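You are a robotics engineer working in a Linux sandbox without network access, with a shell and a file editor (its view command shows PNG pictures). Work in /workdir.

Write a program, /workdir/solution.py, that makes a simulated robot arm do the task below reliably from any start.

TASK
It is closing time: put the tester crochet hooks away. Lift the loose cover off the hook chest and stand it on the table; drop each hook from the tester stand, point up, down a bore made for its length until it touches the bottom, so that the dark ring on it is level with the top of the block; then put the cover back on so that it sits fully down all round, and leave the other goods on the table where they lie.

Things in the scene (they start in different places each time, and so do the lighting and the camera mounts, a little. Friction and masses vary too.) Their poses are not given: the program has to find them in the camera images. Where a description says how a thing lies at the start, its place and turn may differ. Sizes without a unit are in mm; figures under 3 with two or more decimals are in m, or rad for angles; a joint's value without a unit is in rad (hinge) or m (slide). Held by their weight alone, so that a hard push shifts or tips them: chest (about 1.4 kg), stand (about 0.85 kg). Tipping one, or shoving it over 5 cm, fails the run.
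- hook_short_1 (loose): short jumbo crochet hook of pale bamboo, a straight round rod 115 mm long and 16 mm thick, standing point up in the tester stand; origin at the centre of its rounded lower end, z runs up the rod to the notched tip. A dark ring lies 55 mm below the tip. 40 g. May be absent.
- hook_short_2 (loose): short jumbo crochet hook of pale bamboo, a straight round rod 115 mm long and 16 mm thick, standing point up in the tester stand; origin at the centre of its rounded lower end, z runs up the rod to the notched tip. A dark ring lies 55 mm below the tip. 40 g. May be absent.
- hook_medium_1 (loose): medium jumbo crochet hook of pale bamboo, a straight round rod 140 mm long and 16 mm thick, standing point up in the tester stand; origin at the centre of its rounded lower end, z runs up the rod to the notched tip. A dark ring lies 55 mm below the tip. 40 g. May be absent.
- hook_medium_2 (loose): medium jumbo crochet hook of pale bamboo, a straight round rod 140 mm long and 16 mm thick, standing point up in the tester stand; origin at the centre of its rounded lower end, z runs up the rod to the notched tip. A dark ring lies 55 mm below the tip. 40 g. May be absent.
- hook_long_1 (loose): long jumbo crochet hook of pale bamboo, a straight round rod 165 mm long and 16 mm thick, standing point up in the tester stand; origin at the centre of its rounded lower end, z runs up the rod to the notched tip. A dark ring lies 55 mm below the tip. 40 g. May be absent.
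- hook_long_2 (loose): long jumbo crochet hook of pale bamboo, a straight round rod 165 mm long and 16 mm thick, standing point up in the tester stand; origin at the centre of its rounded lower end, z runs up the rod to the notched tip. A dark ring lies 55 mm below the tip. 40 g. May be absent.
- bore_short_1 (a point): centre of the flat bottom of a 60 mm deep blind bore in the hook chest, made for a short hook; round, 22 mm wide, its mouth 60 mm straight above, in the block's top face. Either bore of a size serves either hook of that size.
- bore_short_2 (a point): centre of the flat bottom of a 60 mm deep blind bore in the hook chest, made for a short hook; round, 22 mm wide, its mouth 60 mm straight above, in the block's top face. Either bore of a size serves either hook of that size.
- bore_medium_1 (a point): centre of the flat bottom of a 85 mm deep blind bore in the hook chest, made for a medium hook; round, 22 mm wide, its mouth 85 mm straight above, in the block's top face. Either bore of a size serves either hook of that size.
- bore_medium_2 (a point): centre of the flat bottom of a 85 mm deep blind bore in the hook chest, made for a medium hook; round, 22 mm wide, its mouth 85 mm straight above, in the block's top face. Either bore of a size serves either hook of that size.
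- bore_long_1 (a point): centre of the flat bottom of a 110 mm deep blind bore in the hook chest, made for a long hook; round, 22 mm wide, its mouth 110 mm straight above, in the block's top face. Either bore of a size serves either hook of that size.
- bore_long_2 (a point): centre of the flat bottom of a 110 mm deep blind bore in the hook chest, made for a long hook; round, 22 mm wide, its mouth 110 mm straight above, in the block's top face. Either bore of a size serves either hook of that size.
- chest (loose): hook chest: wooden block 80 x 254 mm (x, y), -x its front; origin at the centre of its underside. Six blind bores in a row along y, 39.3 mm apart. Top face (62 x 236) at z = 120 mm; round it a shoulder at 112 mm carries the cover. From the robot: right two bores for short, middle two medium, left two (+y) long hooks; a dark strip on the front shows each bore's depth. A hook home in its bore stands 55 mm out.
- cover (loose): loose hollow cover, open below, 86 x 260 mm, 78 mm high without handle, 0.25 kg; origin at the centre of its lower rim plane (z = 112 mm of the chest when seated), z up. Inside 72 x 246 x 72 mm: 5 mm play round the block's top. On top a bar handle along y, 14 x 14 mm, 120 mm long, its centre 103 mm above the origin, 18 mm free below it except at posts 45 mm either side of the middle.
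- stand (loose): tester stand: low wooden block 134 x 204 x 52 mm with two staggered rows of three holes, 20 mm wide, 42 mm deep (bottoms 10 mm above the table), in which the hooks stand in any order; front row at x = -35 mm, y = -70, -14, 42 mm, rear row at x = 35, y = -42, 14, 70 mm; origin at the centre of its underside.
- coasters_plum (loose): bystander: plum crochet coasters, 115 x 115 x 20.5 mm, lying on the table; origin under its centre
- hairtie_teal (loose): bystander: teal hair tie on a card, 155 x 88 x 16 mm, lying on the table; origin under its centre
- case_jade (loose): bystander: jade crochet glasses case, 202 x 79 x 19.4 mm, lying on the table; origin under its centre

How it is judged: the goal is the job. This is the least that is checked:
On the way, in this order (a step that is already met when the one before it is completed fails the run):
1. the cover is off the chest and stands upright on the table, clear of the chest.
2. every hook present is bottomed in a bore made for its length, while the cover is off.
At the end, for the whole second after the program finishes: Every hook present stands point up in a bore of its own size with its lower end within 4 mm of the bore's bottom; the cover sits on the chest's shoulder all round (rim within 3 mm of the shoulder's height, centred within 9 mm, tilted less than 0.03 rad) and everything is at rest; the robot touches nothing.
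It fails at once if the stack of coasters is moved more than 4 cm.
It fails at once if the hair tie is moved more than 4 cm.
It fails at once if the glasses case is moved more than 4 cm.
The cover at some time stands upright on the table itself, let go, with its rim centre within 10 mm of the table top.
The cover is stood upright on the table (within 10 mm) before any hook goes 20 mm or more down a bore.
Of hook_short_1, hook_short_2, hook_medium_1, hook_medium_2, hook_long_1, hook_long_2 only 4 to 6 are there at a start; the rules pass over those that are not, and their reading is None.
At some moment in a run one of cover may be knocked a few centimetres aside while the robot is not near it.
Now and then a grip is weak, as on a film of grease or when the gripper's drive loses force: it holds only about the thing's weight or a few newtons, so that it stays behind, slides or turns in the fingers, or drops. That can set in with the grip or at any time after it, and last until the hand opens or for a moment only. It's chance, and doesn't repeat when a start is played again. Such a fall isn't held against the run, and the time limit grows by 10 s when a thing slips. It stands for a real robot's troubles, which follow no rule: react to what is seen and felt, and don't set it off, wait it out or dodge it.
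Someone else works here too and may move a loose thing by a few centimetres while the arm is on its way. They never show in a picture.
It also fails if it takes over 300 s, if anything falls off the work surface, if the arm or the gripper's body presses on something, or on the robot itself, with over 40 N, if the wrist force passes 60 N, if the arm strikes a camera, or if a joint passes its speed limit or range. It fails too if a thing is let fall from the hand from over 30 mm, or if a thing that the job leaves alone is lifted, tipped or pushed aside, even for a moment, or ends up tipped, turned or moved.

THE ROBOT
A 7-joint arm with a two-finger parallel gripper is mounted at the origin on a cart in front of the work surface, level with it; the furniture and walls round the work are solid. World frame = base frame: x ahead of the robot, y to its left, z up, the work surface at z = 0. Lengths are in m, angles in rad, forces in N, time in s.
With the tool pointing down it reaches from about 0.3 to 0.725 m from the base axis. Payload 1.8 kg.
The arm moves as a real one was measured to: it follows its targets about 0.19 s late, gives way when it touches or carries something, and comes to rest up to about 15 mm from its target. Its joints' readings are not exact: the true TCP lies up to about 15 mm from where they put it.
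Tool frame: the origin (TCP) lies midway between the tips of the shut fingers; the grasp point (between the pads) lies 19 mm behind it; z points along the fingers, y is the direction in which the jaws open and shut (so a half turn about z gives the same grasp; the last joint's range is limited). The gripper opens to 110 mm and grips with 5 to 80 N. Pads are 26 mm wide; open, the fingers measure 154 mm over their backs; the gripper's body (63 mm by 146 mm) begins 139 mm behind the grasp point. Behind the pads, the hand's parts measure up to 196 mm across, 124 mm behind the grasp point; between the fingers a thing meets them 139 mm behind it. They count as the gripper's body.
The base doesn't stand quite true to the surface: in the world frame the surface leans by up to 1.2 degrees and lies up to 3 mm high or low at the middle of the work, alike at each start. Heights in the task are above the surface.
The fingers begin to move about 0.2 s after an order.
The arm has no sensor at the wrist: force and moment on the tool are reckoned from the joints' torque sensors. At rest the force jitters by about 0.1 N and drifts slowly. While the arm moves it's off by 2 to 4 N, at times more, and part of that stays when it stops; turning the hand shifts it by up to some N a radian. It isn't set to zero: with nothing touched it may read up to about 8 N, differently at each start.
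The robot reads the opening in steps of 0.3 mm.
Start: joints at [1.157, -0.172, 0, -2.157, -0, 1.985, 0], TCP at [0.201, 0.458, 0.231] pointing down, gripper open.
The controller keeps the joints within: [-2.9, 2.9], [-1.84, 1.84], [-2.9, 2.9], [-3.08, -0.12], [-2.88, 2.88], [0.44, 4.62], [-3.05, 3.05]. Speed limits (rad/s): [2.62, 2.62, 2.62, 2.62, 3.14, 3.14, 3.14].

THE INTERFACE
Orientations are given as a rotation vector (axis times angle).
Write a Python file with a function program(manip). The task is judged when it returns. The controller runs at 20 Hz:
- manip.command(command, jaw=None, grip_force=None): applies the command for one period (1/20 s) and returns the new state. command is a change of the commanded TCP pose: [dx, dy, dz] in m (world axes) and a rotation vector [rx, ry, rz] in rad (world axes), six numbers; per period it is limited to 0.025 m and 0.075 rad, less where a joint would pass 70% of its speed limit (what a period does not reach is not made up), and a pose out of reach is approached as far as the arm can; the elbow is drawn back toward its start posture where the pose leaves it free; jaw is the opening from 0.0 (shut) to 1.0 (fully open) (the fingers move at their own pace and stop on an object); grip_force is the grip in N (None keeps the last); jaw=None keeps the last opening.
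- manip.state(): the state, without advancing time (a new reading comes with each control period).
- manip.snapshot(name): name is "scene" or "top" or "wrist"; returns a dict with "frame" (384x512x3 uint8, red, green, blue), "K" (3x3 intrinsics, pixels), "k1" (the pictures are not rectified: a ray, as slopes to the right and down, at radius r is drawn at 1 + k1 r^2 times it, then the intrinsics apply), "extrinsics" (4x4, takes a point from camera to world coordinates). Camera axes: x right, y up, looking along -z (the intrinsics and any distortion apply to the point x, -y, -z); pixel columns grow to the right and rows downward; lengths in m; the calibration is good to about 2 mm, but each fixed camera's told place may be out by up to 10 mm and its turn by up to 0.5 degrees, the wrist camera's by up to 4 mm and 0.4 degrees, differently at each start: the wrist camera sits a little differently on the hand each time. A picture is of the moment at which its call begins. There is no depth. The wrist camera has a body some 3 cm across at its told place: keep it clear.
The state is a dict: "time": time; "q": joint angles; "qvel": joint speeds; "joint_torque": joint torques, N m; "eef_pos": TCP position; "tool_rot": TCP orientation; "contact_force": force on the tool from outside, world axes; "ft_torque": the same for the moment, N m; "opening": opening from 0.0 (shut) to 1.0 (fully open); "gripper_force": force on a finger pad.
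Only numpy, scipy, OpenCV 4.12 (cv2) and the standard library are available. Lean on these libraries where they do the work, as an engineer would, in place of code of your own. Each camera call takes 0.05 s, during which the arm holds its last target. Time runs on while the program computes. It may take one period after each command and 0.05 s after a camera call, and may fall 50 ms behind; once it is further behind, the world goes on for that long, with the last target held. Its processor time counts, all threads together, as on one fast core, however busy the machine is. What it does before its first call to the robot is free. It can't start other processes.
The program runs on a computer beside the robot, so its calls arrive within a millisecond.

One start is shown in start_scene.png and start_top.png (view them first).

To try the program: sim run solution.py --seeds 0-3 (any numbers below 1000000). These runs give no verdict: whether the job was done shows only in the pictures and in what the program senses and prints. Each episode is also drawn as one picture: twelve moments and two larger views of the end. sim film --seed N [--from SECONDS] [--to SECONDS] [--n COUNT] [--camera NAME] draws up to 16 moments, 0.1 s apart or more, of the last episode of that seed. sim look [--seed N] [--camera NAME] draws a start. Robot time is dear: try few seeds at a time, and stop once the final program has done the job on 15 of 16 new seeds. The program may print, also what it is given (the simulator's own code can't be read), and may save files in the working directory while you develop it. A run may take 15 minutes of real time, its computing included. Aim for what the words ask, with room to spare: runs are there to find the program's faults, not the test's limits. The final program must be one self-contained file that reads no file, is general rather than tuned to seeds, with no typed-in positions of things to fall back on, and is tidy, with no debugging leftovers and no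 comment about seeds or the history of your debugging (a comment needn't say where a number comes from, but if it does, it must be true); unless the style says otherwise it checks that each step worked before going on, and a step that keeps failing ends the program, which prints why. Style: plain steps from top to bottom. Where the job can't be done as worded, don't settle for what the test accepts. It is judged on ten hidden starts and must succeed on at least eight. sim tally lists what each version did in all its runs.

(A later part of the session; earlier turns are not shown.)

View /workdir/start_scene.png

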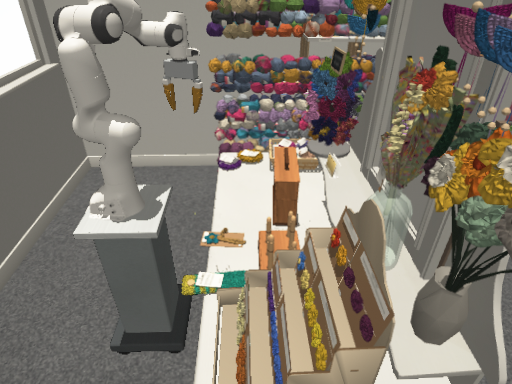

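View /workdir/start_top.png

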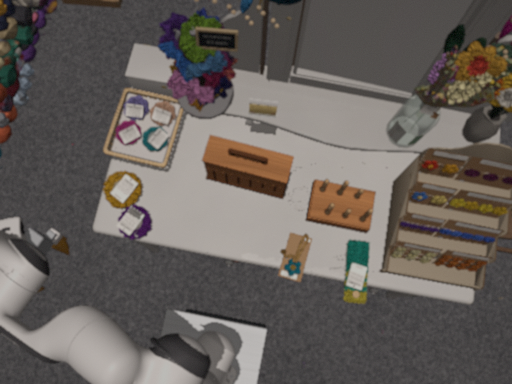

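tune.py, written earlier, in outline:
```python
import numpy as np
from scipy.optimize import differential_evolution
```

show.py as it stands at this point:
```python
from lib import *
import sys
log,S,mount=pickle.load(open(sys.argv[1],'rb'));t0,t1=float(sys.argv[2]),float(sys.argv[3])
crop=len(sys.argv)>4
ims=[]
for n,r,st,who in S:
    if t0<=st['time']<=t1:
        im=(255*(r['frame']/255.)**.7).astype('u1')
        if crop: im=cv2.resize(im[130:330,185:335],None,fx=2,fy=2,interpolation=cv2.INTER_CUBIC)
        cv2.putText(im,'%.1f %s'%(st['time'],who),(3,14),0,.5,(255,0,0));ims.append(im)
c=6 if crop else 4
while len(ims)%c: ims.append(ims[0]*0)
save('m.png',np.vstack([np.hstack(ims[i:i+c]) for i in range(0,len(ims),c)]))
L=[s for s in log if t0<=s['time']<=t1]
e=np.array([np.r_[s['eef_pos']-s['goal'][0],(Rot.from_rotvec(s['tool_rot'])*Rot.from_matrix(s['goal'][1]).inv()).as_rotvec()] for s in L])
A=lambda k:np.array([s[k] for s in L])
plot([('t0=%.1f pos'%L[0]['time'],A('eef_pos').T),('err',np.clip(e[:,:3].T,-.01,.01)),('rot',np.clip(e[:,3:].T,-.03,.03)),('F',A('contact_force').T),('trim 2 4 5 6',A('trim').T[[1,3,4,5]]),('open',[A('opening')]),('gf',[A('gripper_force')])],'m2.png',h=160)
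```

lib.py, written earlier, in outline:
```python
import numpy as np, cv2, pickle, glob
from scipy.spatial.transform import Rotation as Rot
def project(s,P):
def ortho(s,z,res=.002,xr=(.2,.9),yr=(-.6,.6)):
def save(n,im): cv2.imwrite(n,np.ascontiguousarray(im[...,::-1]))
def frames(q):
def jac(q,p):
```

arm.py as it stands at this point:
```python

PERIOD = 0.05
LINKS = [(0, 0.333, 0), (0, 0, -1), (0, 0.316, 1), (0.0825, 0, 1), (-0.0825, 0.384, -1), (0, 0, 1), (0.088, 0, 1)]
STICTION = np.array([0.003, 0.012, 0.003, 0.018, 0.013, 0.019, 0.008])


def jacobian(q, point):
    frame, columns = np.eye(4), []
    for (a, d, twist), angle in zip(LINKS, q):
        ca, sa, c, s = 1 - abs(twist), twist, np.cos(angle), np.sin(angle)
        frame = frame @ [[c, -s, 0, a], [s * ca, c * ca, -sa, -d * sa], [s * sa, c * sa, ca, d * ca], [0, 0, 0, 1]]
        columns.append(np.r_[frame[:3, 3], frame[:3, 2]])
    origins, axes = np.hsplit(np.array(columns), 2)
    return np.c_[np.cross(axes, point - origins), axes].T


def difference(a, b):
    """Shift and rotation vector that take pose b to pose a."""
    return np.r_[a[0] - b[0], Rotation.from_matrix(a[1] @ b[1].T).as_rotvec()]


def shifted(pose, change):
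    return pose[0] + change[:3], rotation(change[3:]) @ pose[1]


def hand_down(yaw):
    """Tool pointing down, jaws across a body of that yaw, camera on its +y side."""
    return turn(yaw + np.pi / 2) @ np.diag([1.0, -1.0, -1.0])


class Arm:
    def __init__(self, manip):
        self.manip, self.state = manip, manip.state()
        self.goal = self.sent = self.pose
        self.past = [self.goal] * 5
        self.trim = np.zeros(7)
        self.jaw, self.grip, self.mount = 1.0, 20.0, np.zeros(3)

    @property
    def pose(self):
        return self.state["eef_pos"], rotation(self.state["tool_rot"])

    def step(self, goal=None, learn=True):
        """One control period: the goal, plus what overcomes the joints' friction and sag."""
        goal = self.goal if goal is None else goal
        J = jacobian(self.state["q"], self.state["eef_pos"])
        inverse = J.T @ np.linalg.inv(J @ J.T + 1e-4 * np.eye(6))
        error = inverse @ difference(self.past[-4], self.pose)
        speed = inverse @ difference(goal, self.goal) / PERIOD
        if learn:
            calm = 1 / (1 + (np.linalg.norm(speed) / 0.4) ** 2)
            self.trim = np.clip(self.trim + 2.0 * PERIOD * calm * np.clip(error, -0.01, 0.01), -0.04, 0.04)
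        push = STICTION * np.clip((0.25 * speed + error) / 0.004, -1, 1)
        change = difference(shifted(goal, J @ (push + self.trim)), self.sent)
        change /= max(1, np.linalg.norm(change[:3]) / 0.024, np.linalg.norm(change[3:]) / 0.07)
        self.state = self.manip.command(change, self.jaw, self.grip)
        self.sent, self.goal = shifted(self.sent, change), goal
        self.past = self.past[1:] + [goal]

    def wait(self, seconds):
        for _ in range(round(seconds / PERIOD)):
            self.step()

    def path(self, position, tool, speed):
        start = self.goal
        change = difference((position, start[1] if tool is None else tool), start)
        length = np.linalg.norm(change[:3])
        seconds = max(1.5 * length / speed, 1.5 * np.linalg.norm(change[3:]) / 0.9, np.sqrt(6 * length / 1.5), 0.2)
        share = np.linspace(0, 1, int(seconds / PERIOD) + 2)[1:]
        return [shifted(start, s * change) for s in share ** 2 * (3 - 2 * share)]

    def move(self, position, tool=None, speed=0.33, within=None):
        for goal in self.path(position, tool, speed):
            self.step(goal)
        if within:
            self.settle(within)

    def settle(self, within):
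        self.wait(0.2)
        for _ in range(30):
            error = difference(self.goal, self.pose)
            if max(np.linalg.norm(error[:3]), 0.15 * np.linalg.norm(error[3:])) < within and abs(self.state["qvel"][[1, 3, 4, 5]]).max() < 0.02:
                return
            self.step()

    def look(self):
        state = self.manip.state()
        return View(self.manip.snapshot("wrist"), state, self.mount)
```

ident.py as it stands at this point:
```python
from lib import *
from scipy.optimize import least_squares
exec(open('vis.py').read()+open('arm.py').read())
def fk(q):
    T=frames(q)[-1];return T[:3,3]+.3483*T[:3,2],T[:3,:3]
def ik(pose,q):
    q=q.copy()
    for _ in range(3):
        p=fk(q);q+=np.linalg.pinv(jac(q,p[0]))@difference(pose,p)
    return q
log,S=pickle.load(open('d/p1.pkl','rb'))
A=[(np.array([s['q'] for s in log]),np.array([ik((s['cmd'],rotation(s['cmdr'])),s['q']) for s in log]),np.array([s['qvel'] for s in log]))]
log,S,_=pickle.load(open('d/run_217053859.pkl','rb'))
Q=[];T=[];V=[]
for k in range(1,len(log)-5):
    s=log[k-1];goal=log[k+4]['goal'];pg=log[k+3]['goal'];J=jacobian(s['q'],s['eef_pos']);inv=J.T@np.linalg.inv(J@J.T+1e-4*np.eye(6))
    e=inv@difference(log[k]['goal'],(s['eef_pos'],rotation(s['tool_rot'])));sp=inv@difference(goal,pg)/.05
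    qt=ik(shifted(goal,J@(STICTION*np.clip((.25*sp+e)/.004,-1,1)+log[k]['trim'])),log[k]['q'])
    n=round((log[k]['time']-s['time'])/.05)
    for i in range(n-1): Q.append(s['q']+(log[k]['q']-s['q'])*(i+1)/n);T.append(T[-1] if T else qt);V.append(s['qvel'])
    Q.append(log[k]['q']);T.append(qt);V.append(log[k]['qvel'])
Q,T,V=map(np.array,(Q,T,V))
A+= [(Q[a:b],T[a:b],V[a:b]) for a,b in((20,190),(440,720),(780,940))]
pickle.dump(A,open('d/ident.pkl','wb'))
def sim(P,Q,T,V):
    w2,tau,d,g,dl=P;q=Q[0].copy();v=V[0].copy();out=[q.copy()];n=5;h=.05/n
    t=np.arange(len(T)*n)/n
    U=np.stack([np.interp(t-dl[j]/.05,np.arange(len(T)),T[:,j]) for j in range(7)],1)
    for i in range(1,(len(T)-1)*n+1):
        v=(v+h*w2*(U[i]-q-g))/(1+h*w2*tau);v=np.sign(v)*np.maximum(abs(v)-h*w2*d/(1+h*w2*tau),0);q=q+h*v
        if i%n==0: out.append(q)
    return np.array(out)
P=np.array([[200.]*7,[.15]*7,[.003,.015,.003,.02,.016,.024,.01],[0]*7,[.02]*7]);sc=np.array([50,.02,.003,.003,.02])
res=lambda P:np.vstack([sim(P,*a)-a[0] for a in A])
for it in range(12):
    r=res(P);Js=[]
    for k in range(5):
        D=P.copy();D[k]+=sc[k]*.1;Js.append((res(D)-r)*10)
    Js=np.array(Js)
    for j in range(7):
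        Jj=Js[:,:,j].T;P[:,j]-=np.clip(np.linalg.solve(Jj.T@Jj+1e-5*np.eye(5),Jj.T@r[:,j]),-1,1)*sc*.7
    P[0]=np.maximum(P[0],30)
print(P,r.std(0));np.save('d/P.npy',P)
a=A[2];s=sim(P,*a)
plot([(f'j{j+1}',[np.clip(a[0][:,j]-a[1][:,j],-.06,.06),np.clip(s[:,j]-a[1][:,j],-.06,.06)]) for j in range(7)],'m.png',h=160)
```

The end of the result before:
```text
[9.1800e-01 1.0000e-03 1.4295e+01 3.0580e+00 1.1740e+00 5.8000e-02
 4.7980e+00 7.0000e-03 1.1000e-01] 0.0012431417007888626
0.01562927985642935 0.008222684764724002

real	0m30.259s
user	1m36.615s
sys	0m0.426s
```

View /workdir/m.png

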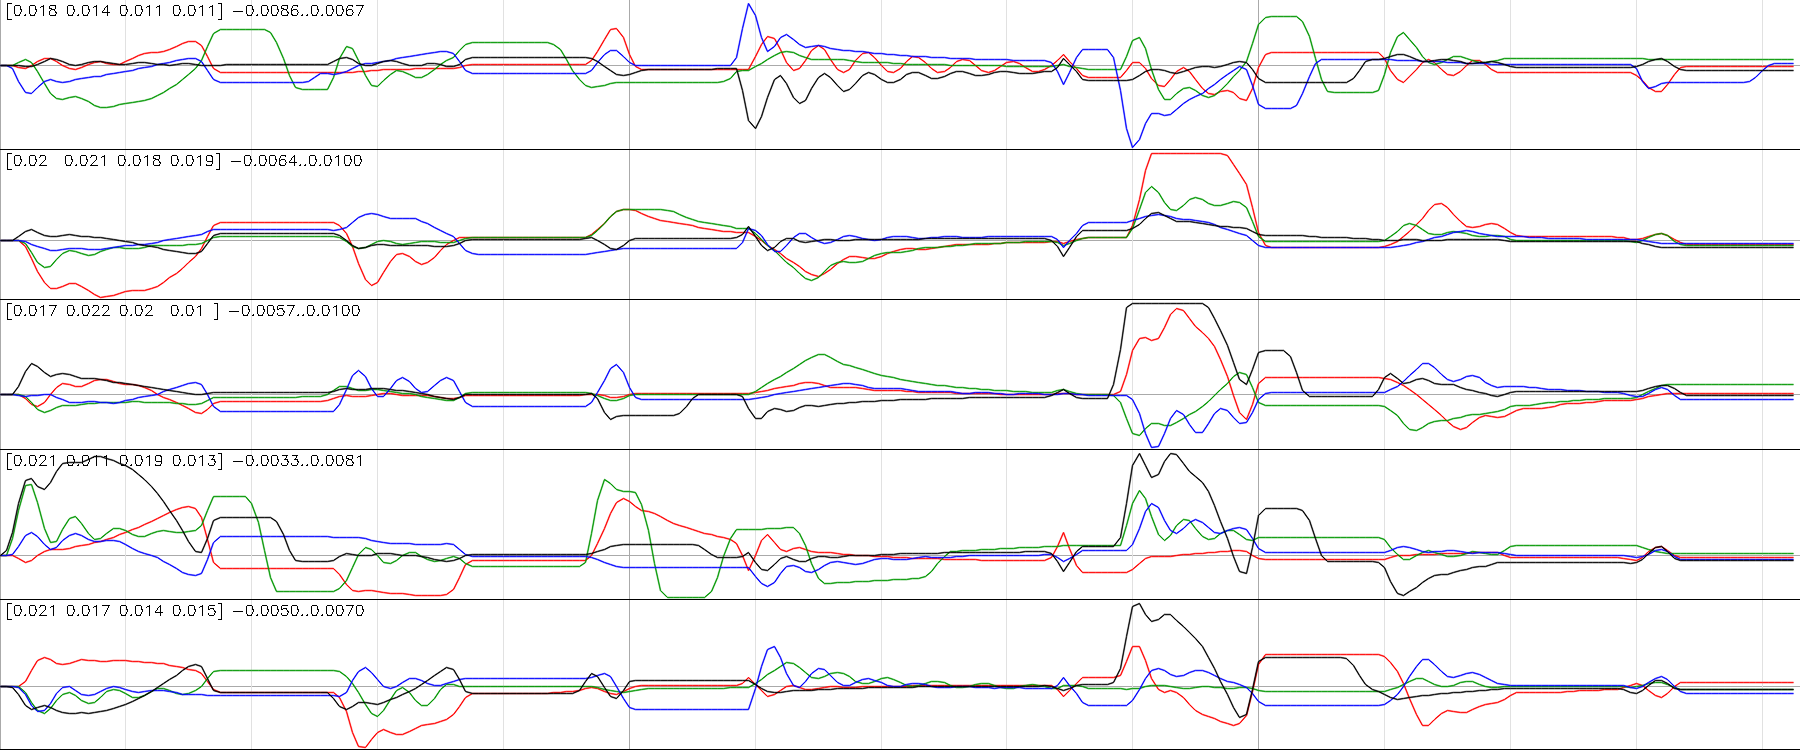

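```bash
cd /workdir; python3 -c "
from tune import *
for x in ([.85,.002,8,2,.5,.06,4.8,.007,.15],[.85,.002,10,2,.7,.08,4.8,.007,.15],[.85,.002,10,2,.7,.08,5,.007,.15],[.85,.002,6,2,.3,.1,4.8,.007,.15]): print(run(x))"
python3 - <<'E'
s=open('arm.py').read()
a=s.index('        error = inverse @ difference(self.past[-4]');b=s.index('        change /= max')
s=s[:a]+'''        due = inverse @ difference(self.past[-5], self.past[-6]) / PERIOD
        error = inverse @ difference(self.past[-5], self.pose) + 0.07 * (due - inverse @ J @ self.state["qvel"])
        travel = inverse @ difference(goal, self.goal)
        self.side = np.clip(self.side + travel / 0.002 + 28 * error, -1, 1)
        self.trim = np.clip(self.trim + 0.1 * np.clip(error, -0.007, 0.007) / (1 + (travel / 0.008) ** 2), -0.04, 0.04)
        push = STICTION * self.side + self.trim + 0.6 * np.clip(error, -0.02, 0.02)
        change = difference(shifted(goal, J @ push), self.sent)
'''+s[b:]
s=s.replace('[self.goal] * 5','[self.goal] * 6').replace('self.trim = np.zeros(7)','self.trim, self.side = np.zeros(7), np.zeros(7)').replace('[0.003, 0.012, 0.003, 0.018, 0.013, 0.019, 0.008]','[0.002, 0.008, 0.002, 0.014, 0.013, 0.019, 0.008]')
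open('arm.py','w').write(s)
E
sed -i 's/past\[-4\]/past[-4]/' rec.py
cat > main1.py <<'E'
def program(manip):
    arm=Arm(manip);R=hand_down(0)
    arm.move(np.array([.3,.36,.3]),R)
    for p,v in [([.5,0,.3],.33),([.5,0,.24],.12),([.502,.003,.235],.1),([.62,-.35,.22],.33),([.62,-.35,.28],.12),([.58,.08,.31],.33),([.58,.08,.25],.12),([.577,.081,.245],.12)]:
        arm.move(np.array(p),R,v);arm.wait(1.2)
    arm.look()
E
cat vis.py hooks.py arm.py main1.py rec.py > dev.py; sim run dev.py --seeds 1 | tee out.txt; python3 show.py $(grep -o 'd/run.*pkl' out.txt) 0 100
```

View /workdir/m2.png

```text
0.0017326378656502119
0.0015780729511660266
0.0016187774406560677
0.001878310951729243
seed 1: ran (20.25 s)
  peaks (forces smoothed over 0.04 s; joint_speed as a share of its limit): {'wrist_N': 2.72, 'joint_speed': 0.39}
  printed:
    saved d/run_217241806.pkl
seed 1 drawn, picture: /workdir/pics/film_16_1.png
1 run
```

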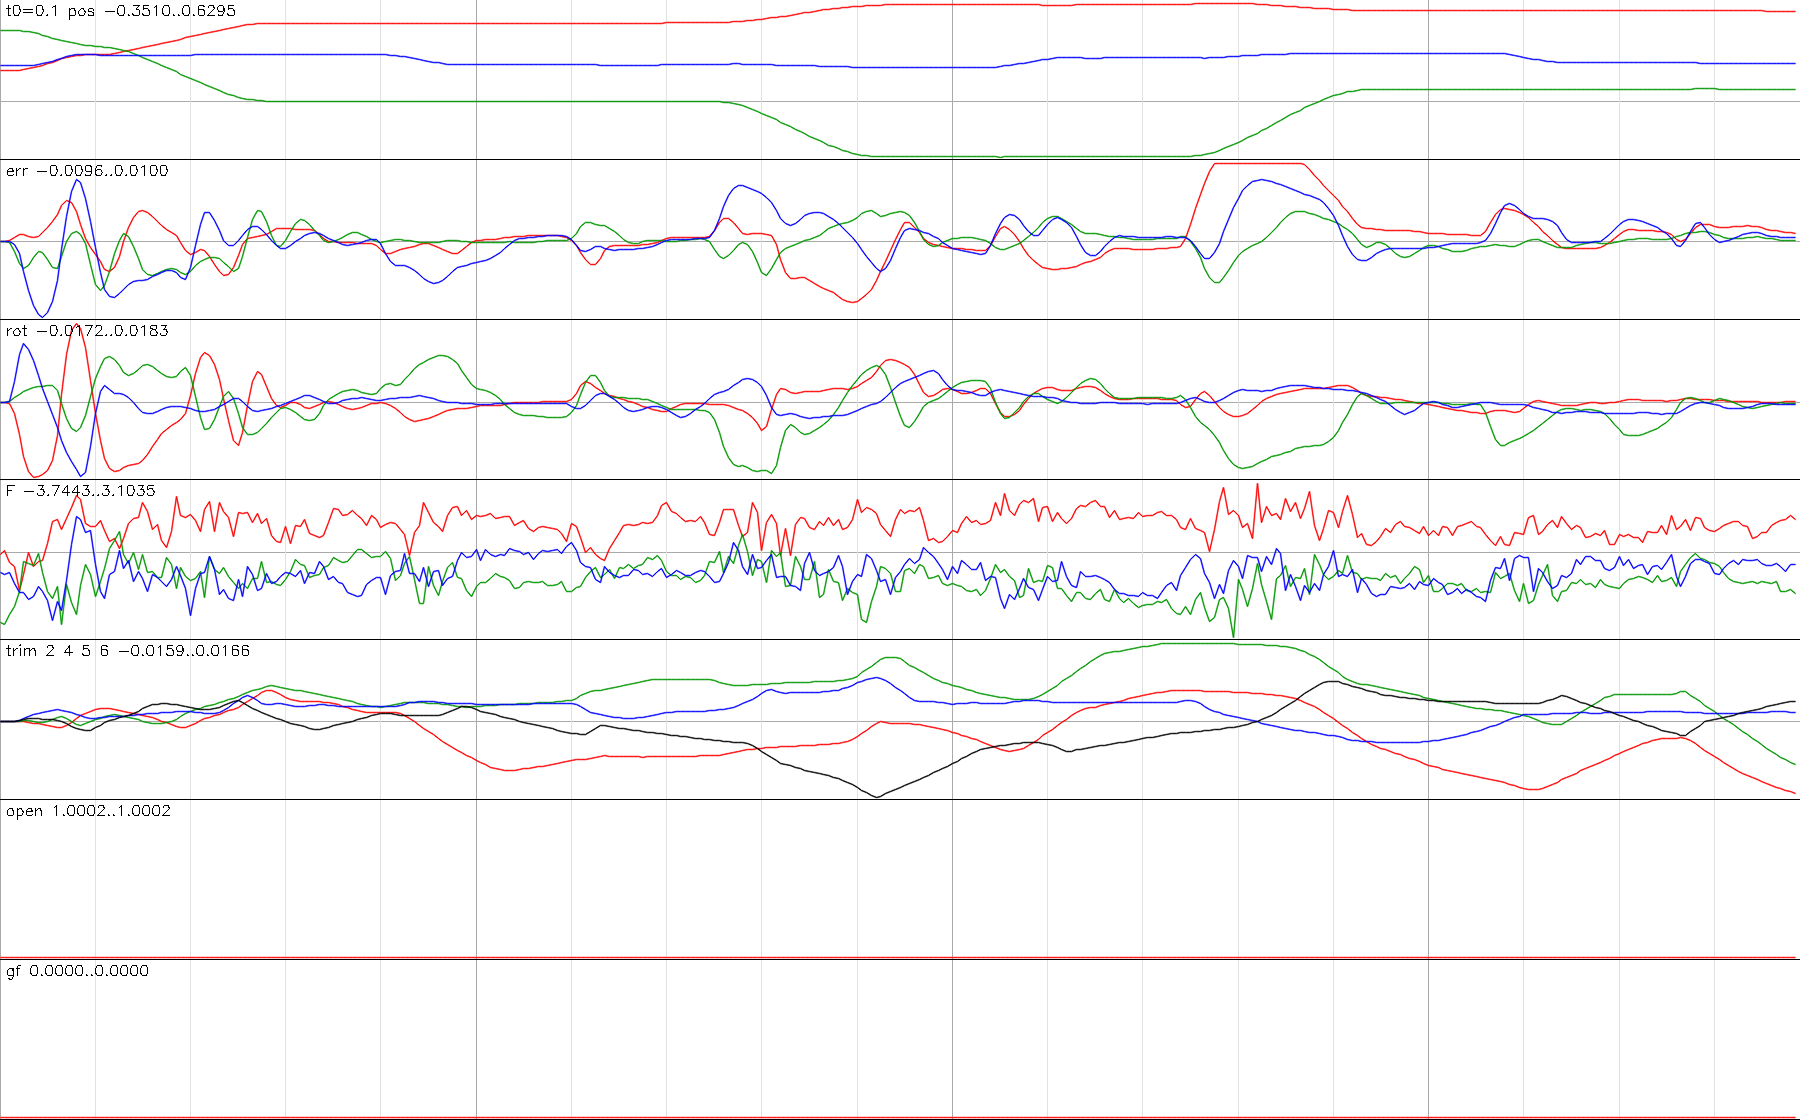

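```bash
cd /workdir; sed -i 's/\[0.002, 0.008, 0.002, 0.014,/[0.002, 0.011, 0.002, 0.017,/' arm.py; python3 show.py d/run_217053859.pkl 57 100 c; cp m.png m3.png
cat > t4.py <<'E'
from lib import *
exec(open('vis.py').read()+open('hooks.py').read())
log,S,mount=pickle.load(open('d/run_217053859.pkl','rb'))
ims=[]
for n,r,st,who in S:
    if n=='wrist' and st['time']>57:
        v=View(r,st,mount);ims.append(cv2.resize(np.clip(v.tint*130,0,255)[130:330,185:335],None,fx=2,fy=2).astype('u1'))
while len(ims)%6: ims.append(ims[0]*0)
cv2.imwrite('m.png',np.vstack([np.hstack(ims[i:i+6]) for i in range(0,len(ims),6)]))
E
python3 t4.py
```

View /workdir/m3.png

View /workdir/m.png

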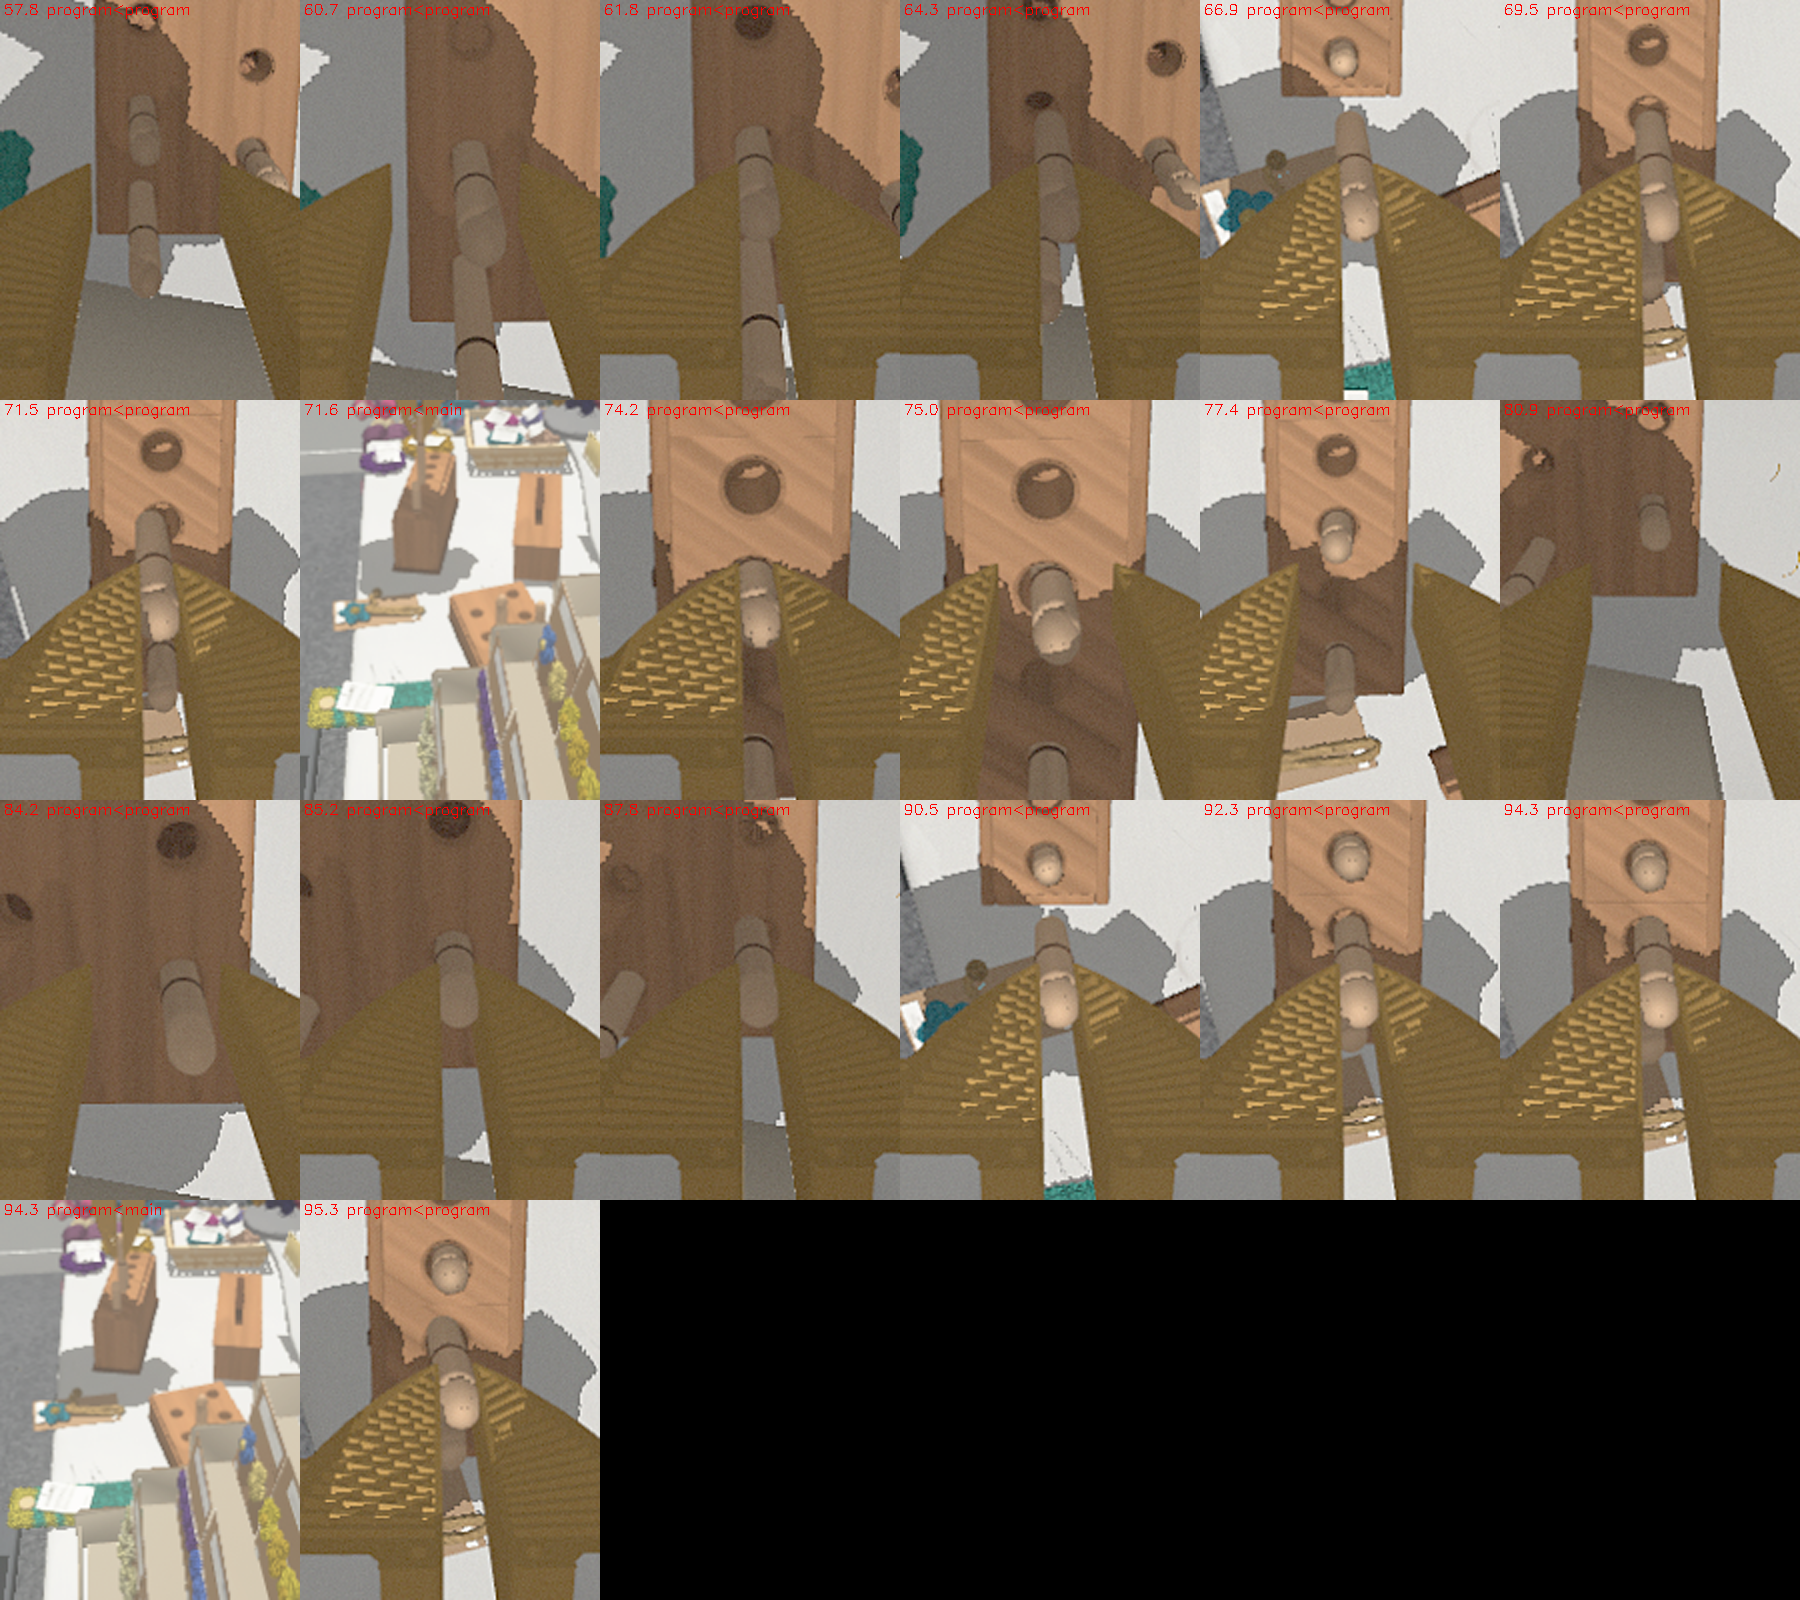

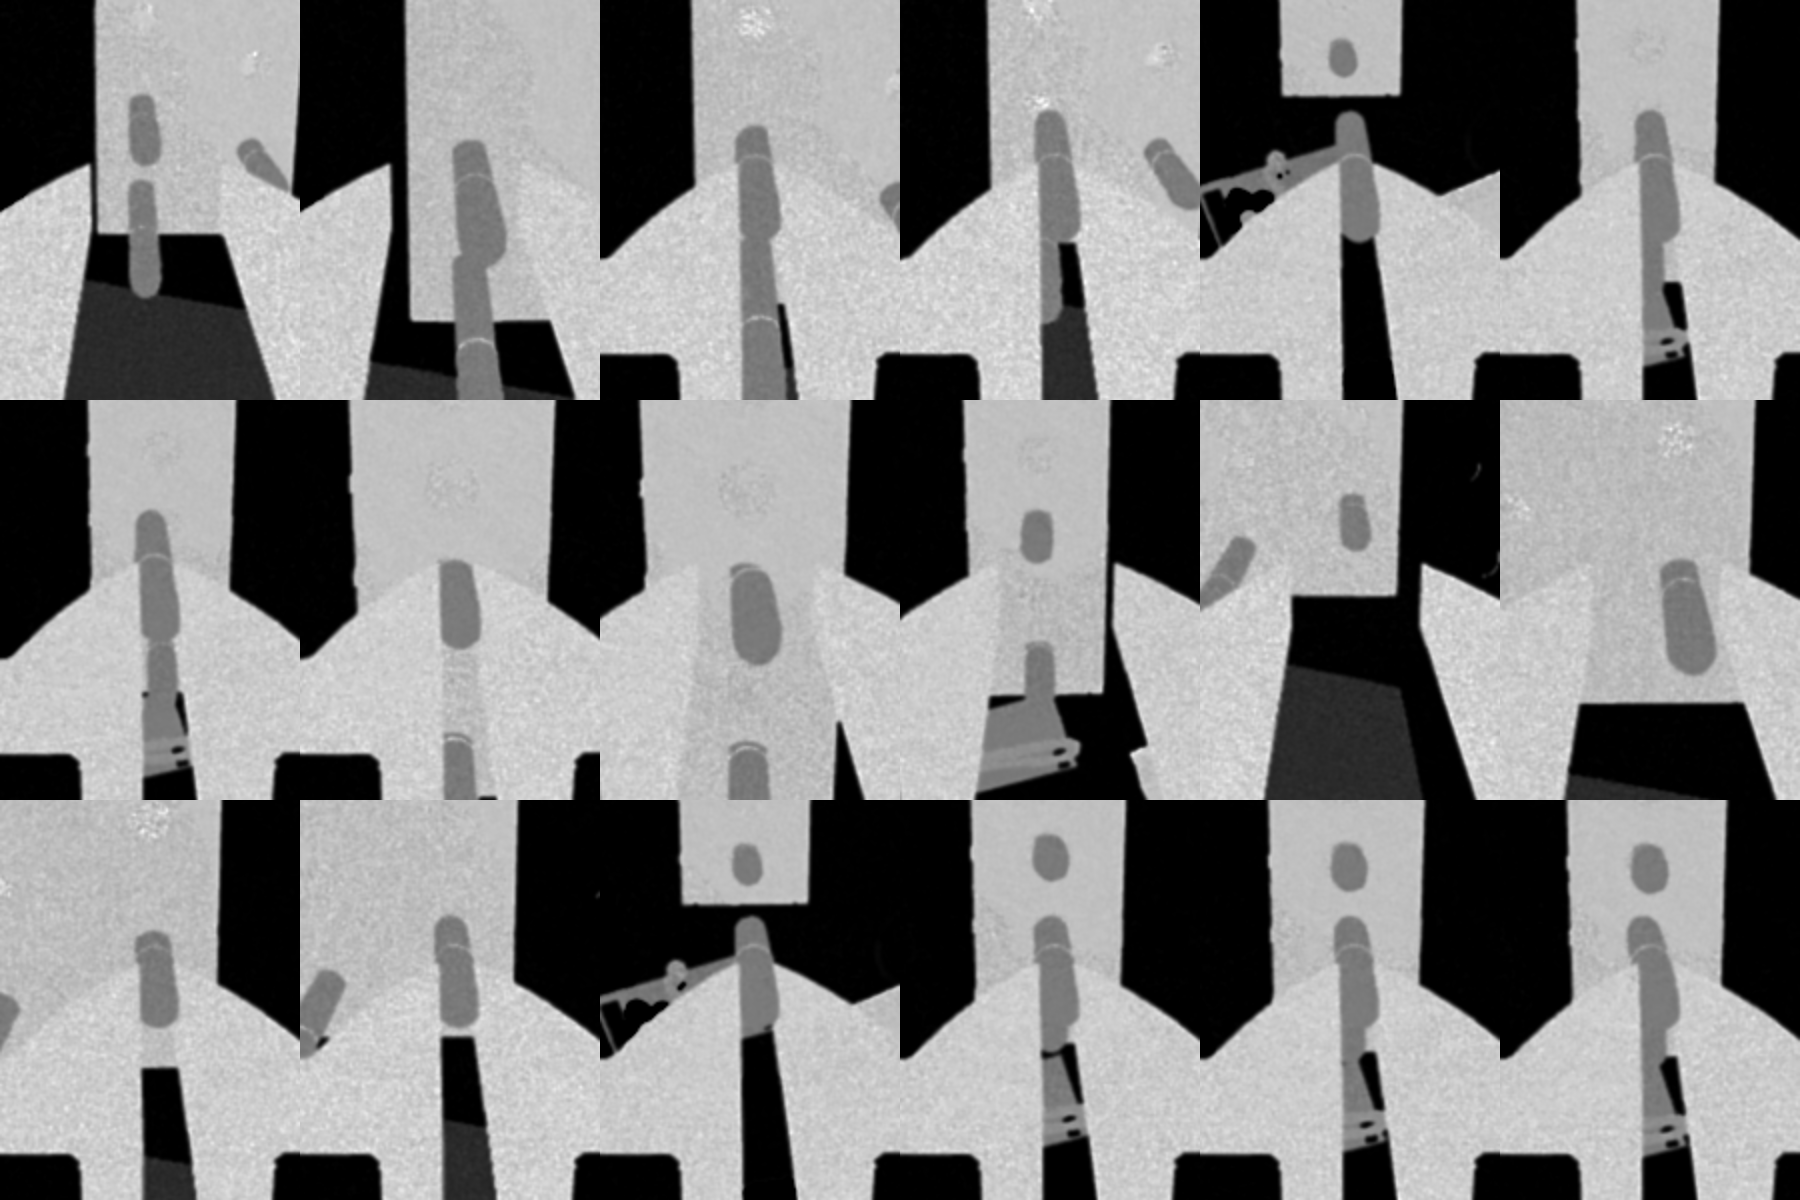

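```bash
cd /workdir; cat > t5.py <<'E'
from lib import *
exec(open('vis.py').read()+open('hooks.py').read())
log,S,mount=pickle.load(open('d/run_217053859.pkl','rb'))
ims=[];p=np.array([0.4844,0.0102,0.0024,-0.239,-0.0189,-0.0015])
for n,r,st,who in S:
    if n=='wrist' and any(abs(st['time']-t)<.2 for t in(25.2,43,45.8,51.6,69.5,71.5,74.2,77.4,92.3,54.7)):
        v=View(r,st,mount);q,sc=fit_outline(v,CHEST,p,np.array([.01,.01,.003,.03,.003,.003]));print(round(st['time'],1),q,round(sc,2),np.std(v.dbg[1]),st['qvel'].round(2))
        im=cv2.resize((255*(r['frame']/255.)**.7).astype('u1')[:260,200:320],None,fx=3,fy=3,interpolation=cv2.INTER_CUBIC)
        f=lambda u:((u-(200,0)+.5)*3-.5).round().astype(int)
        for k in range(6):
            a=np.arange(0,6.28,.4)
            for u in v.project(place(q,np.c_[.011*np.cos(a),.011*np.sin(a)+(k-2.5)*.0393,a*0+.12])): cv2.circle(im,f(u),1,(0,0,255),-1)
        for e,m in zip(*v.dbg): cv2.circle(im,f(e),2,(0,255,0) if abs(m)<.4 else (255,0,0) if m>0 else (0,0,255),-1)
        ims.append(im)
while len(ims)%5: ims.append(ims[0]*0)
save('m.png',np.vstack([np.hstack(ims[i:i+5]) for i in range(0,len(ims),5)]))
E
python3 t5.py
```

View /workdir/m.png

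```text
25.2 [ 0.4848  0.011   0.0021 -0.239  -0.0188 -0.0017] 0.99 0.2913737266287175 [-0.02  0.    0.02  0.    0.    0.    0.  ]
43.0 [ 0.4844  0.0102  0.0024 -0.2383 -0.0189 -0.0015] 0.99 0.3625744087410389 [ 0.  0.  0. -0.  0. -0. -0.]
45.8 [ 0.4845  0.0122  0.0023 -0.2363 -0.0189 -0.0015] 0.9 0.4183555011645099 [ 0.01 -0.   -0.01  0.03 -0.02 -0.01 -0.  ]
51.6 [ 0.484   0.0142  0.0019 -0.2349 -0.0188 -0.0015] 0.91 0.5248723372570895 [ 0.   -0.   -0.   -0.   -0.    0.01  0.01]
54.7 [ 0.4845  0.0124  0.0024 -0.2389 -0.0188 -0.0015] 0.99 0.40053151271210186 [ 0.   -0.   -0.    0.12  0.    0.    0.  ]
69.5 [ 0.4843  0.0127  0.0034 -0.2406 -0.0189 -0.0015] 0.94 0.6072662480968211 [ 0.05  0.   -0.03 -0.    0.   -0.    0.02]
71.5 [ 0.4844  0.013   0.0035 -0.2396 -0.0188 -0.0016] 0.92 0.39422847068808914 [ 0.02 -0.   -0.01  0.02 -0.02  0.    0.  ]
74.2 [ 0.4841  0.0163  0.0032 -0.2355 -0.0188 -0.0018] 0.89 0.5128063830739438 [ 0.01  0.01 -0.01 -0.   -0.    0.06  0.  ]
77.4 [ 0.4844  0.0133  0.0036 -0.24   -0.0189 -0.0016] 0.98 0.3544701101327527 [ 0.   -0.   -0.    0.11  0.    0.   -0.  ]
92.3 [ 0.4837  0.0109  0.003  -0.2388 -0.019  -0.0015] 0.93 0.551159284333127 [ 0.03 -0.01 -0.04 -0.02  0.   -0.   -0.  ]
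```

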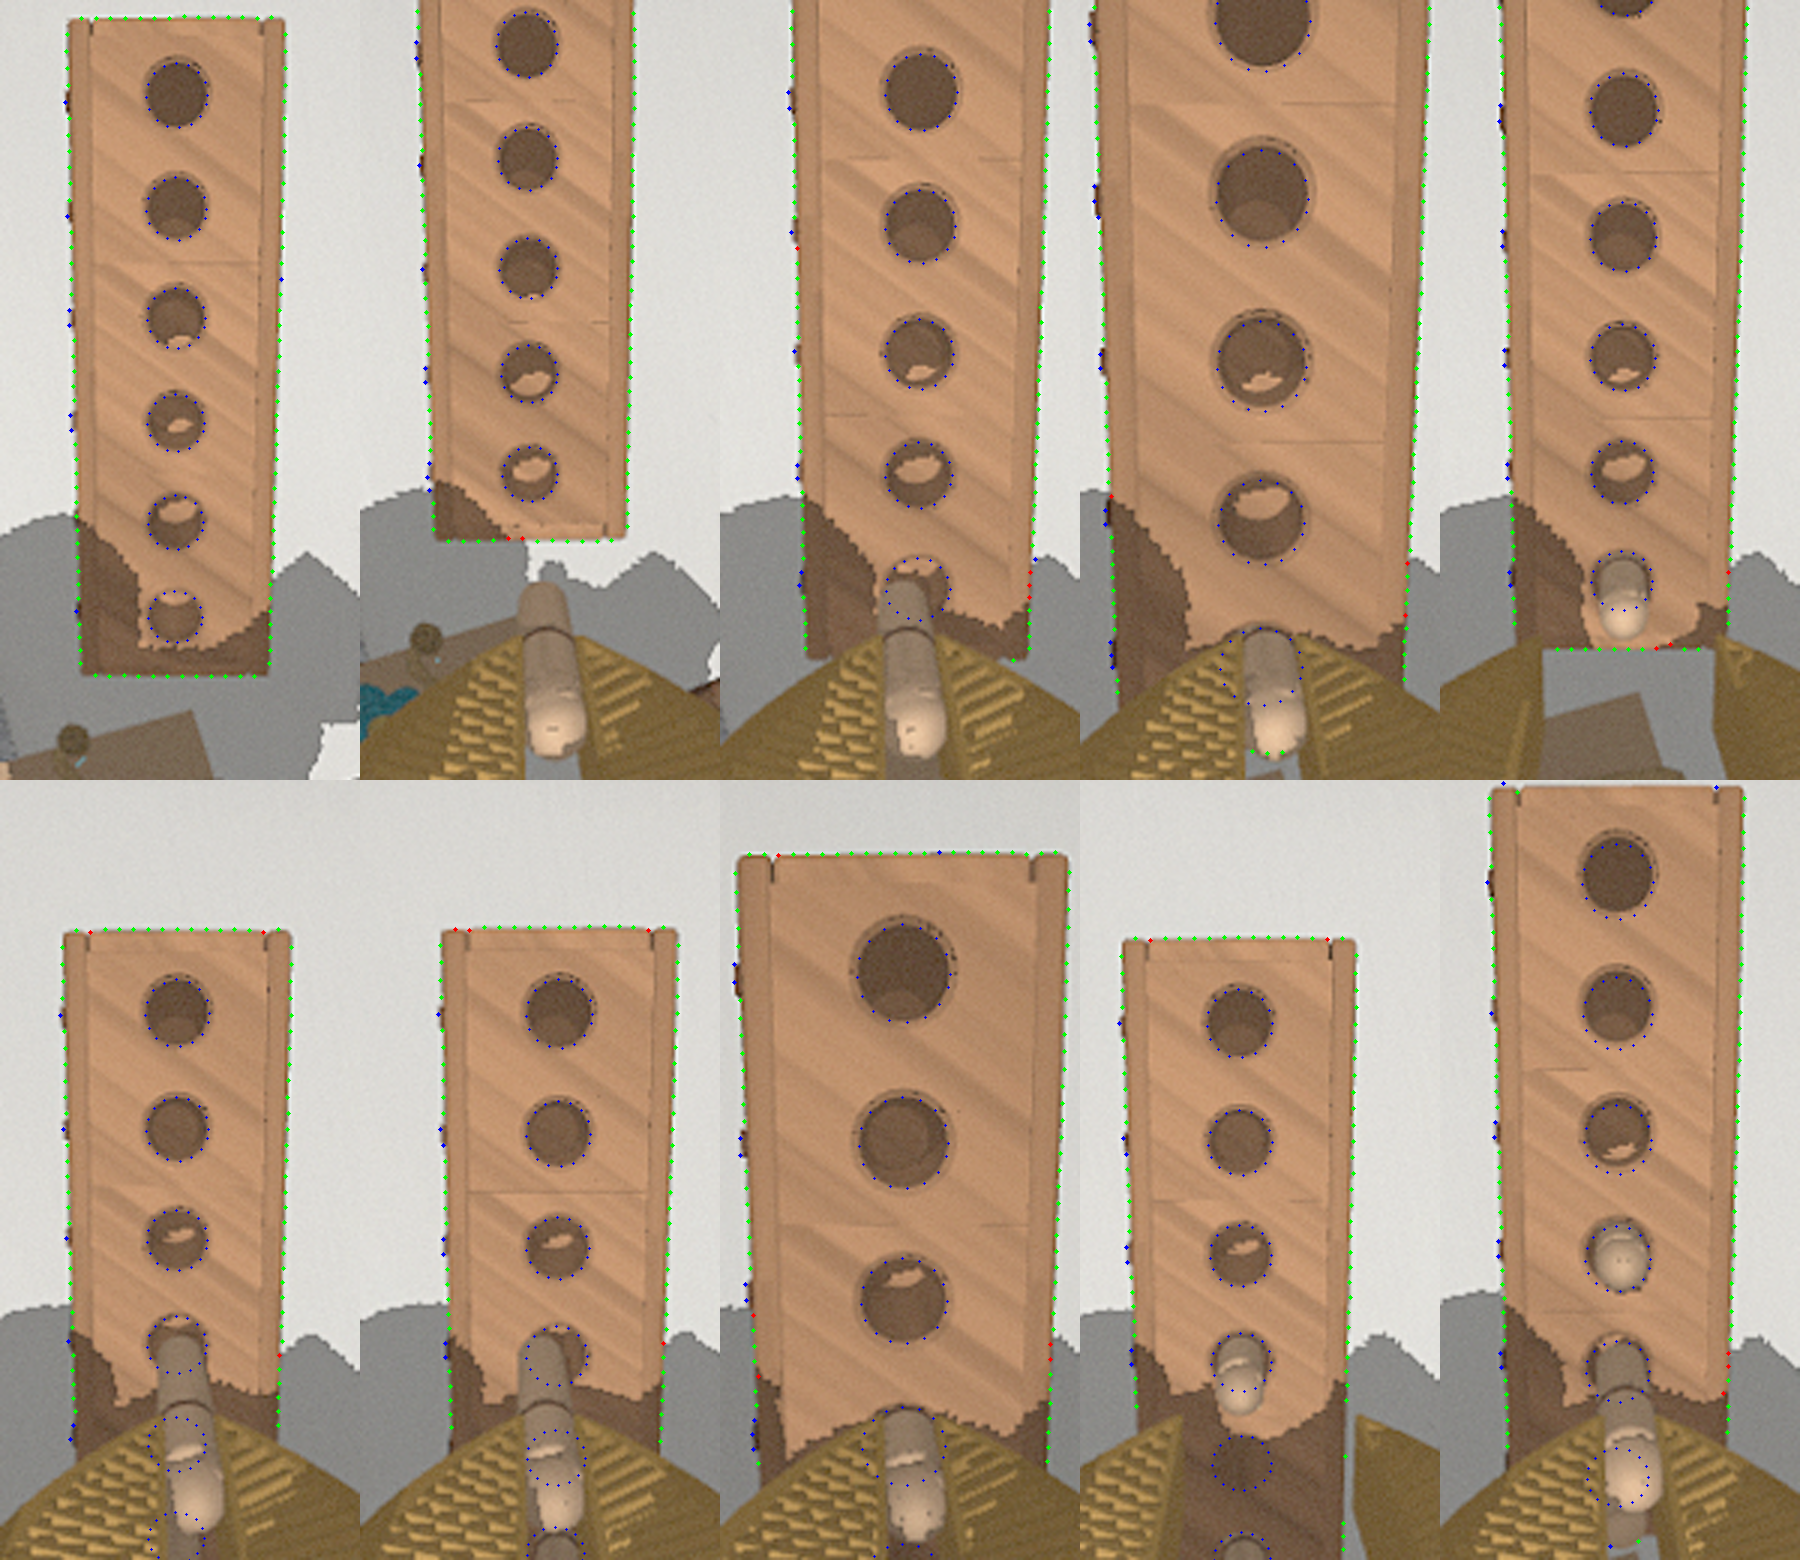

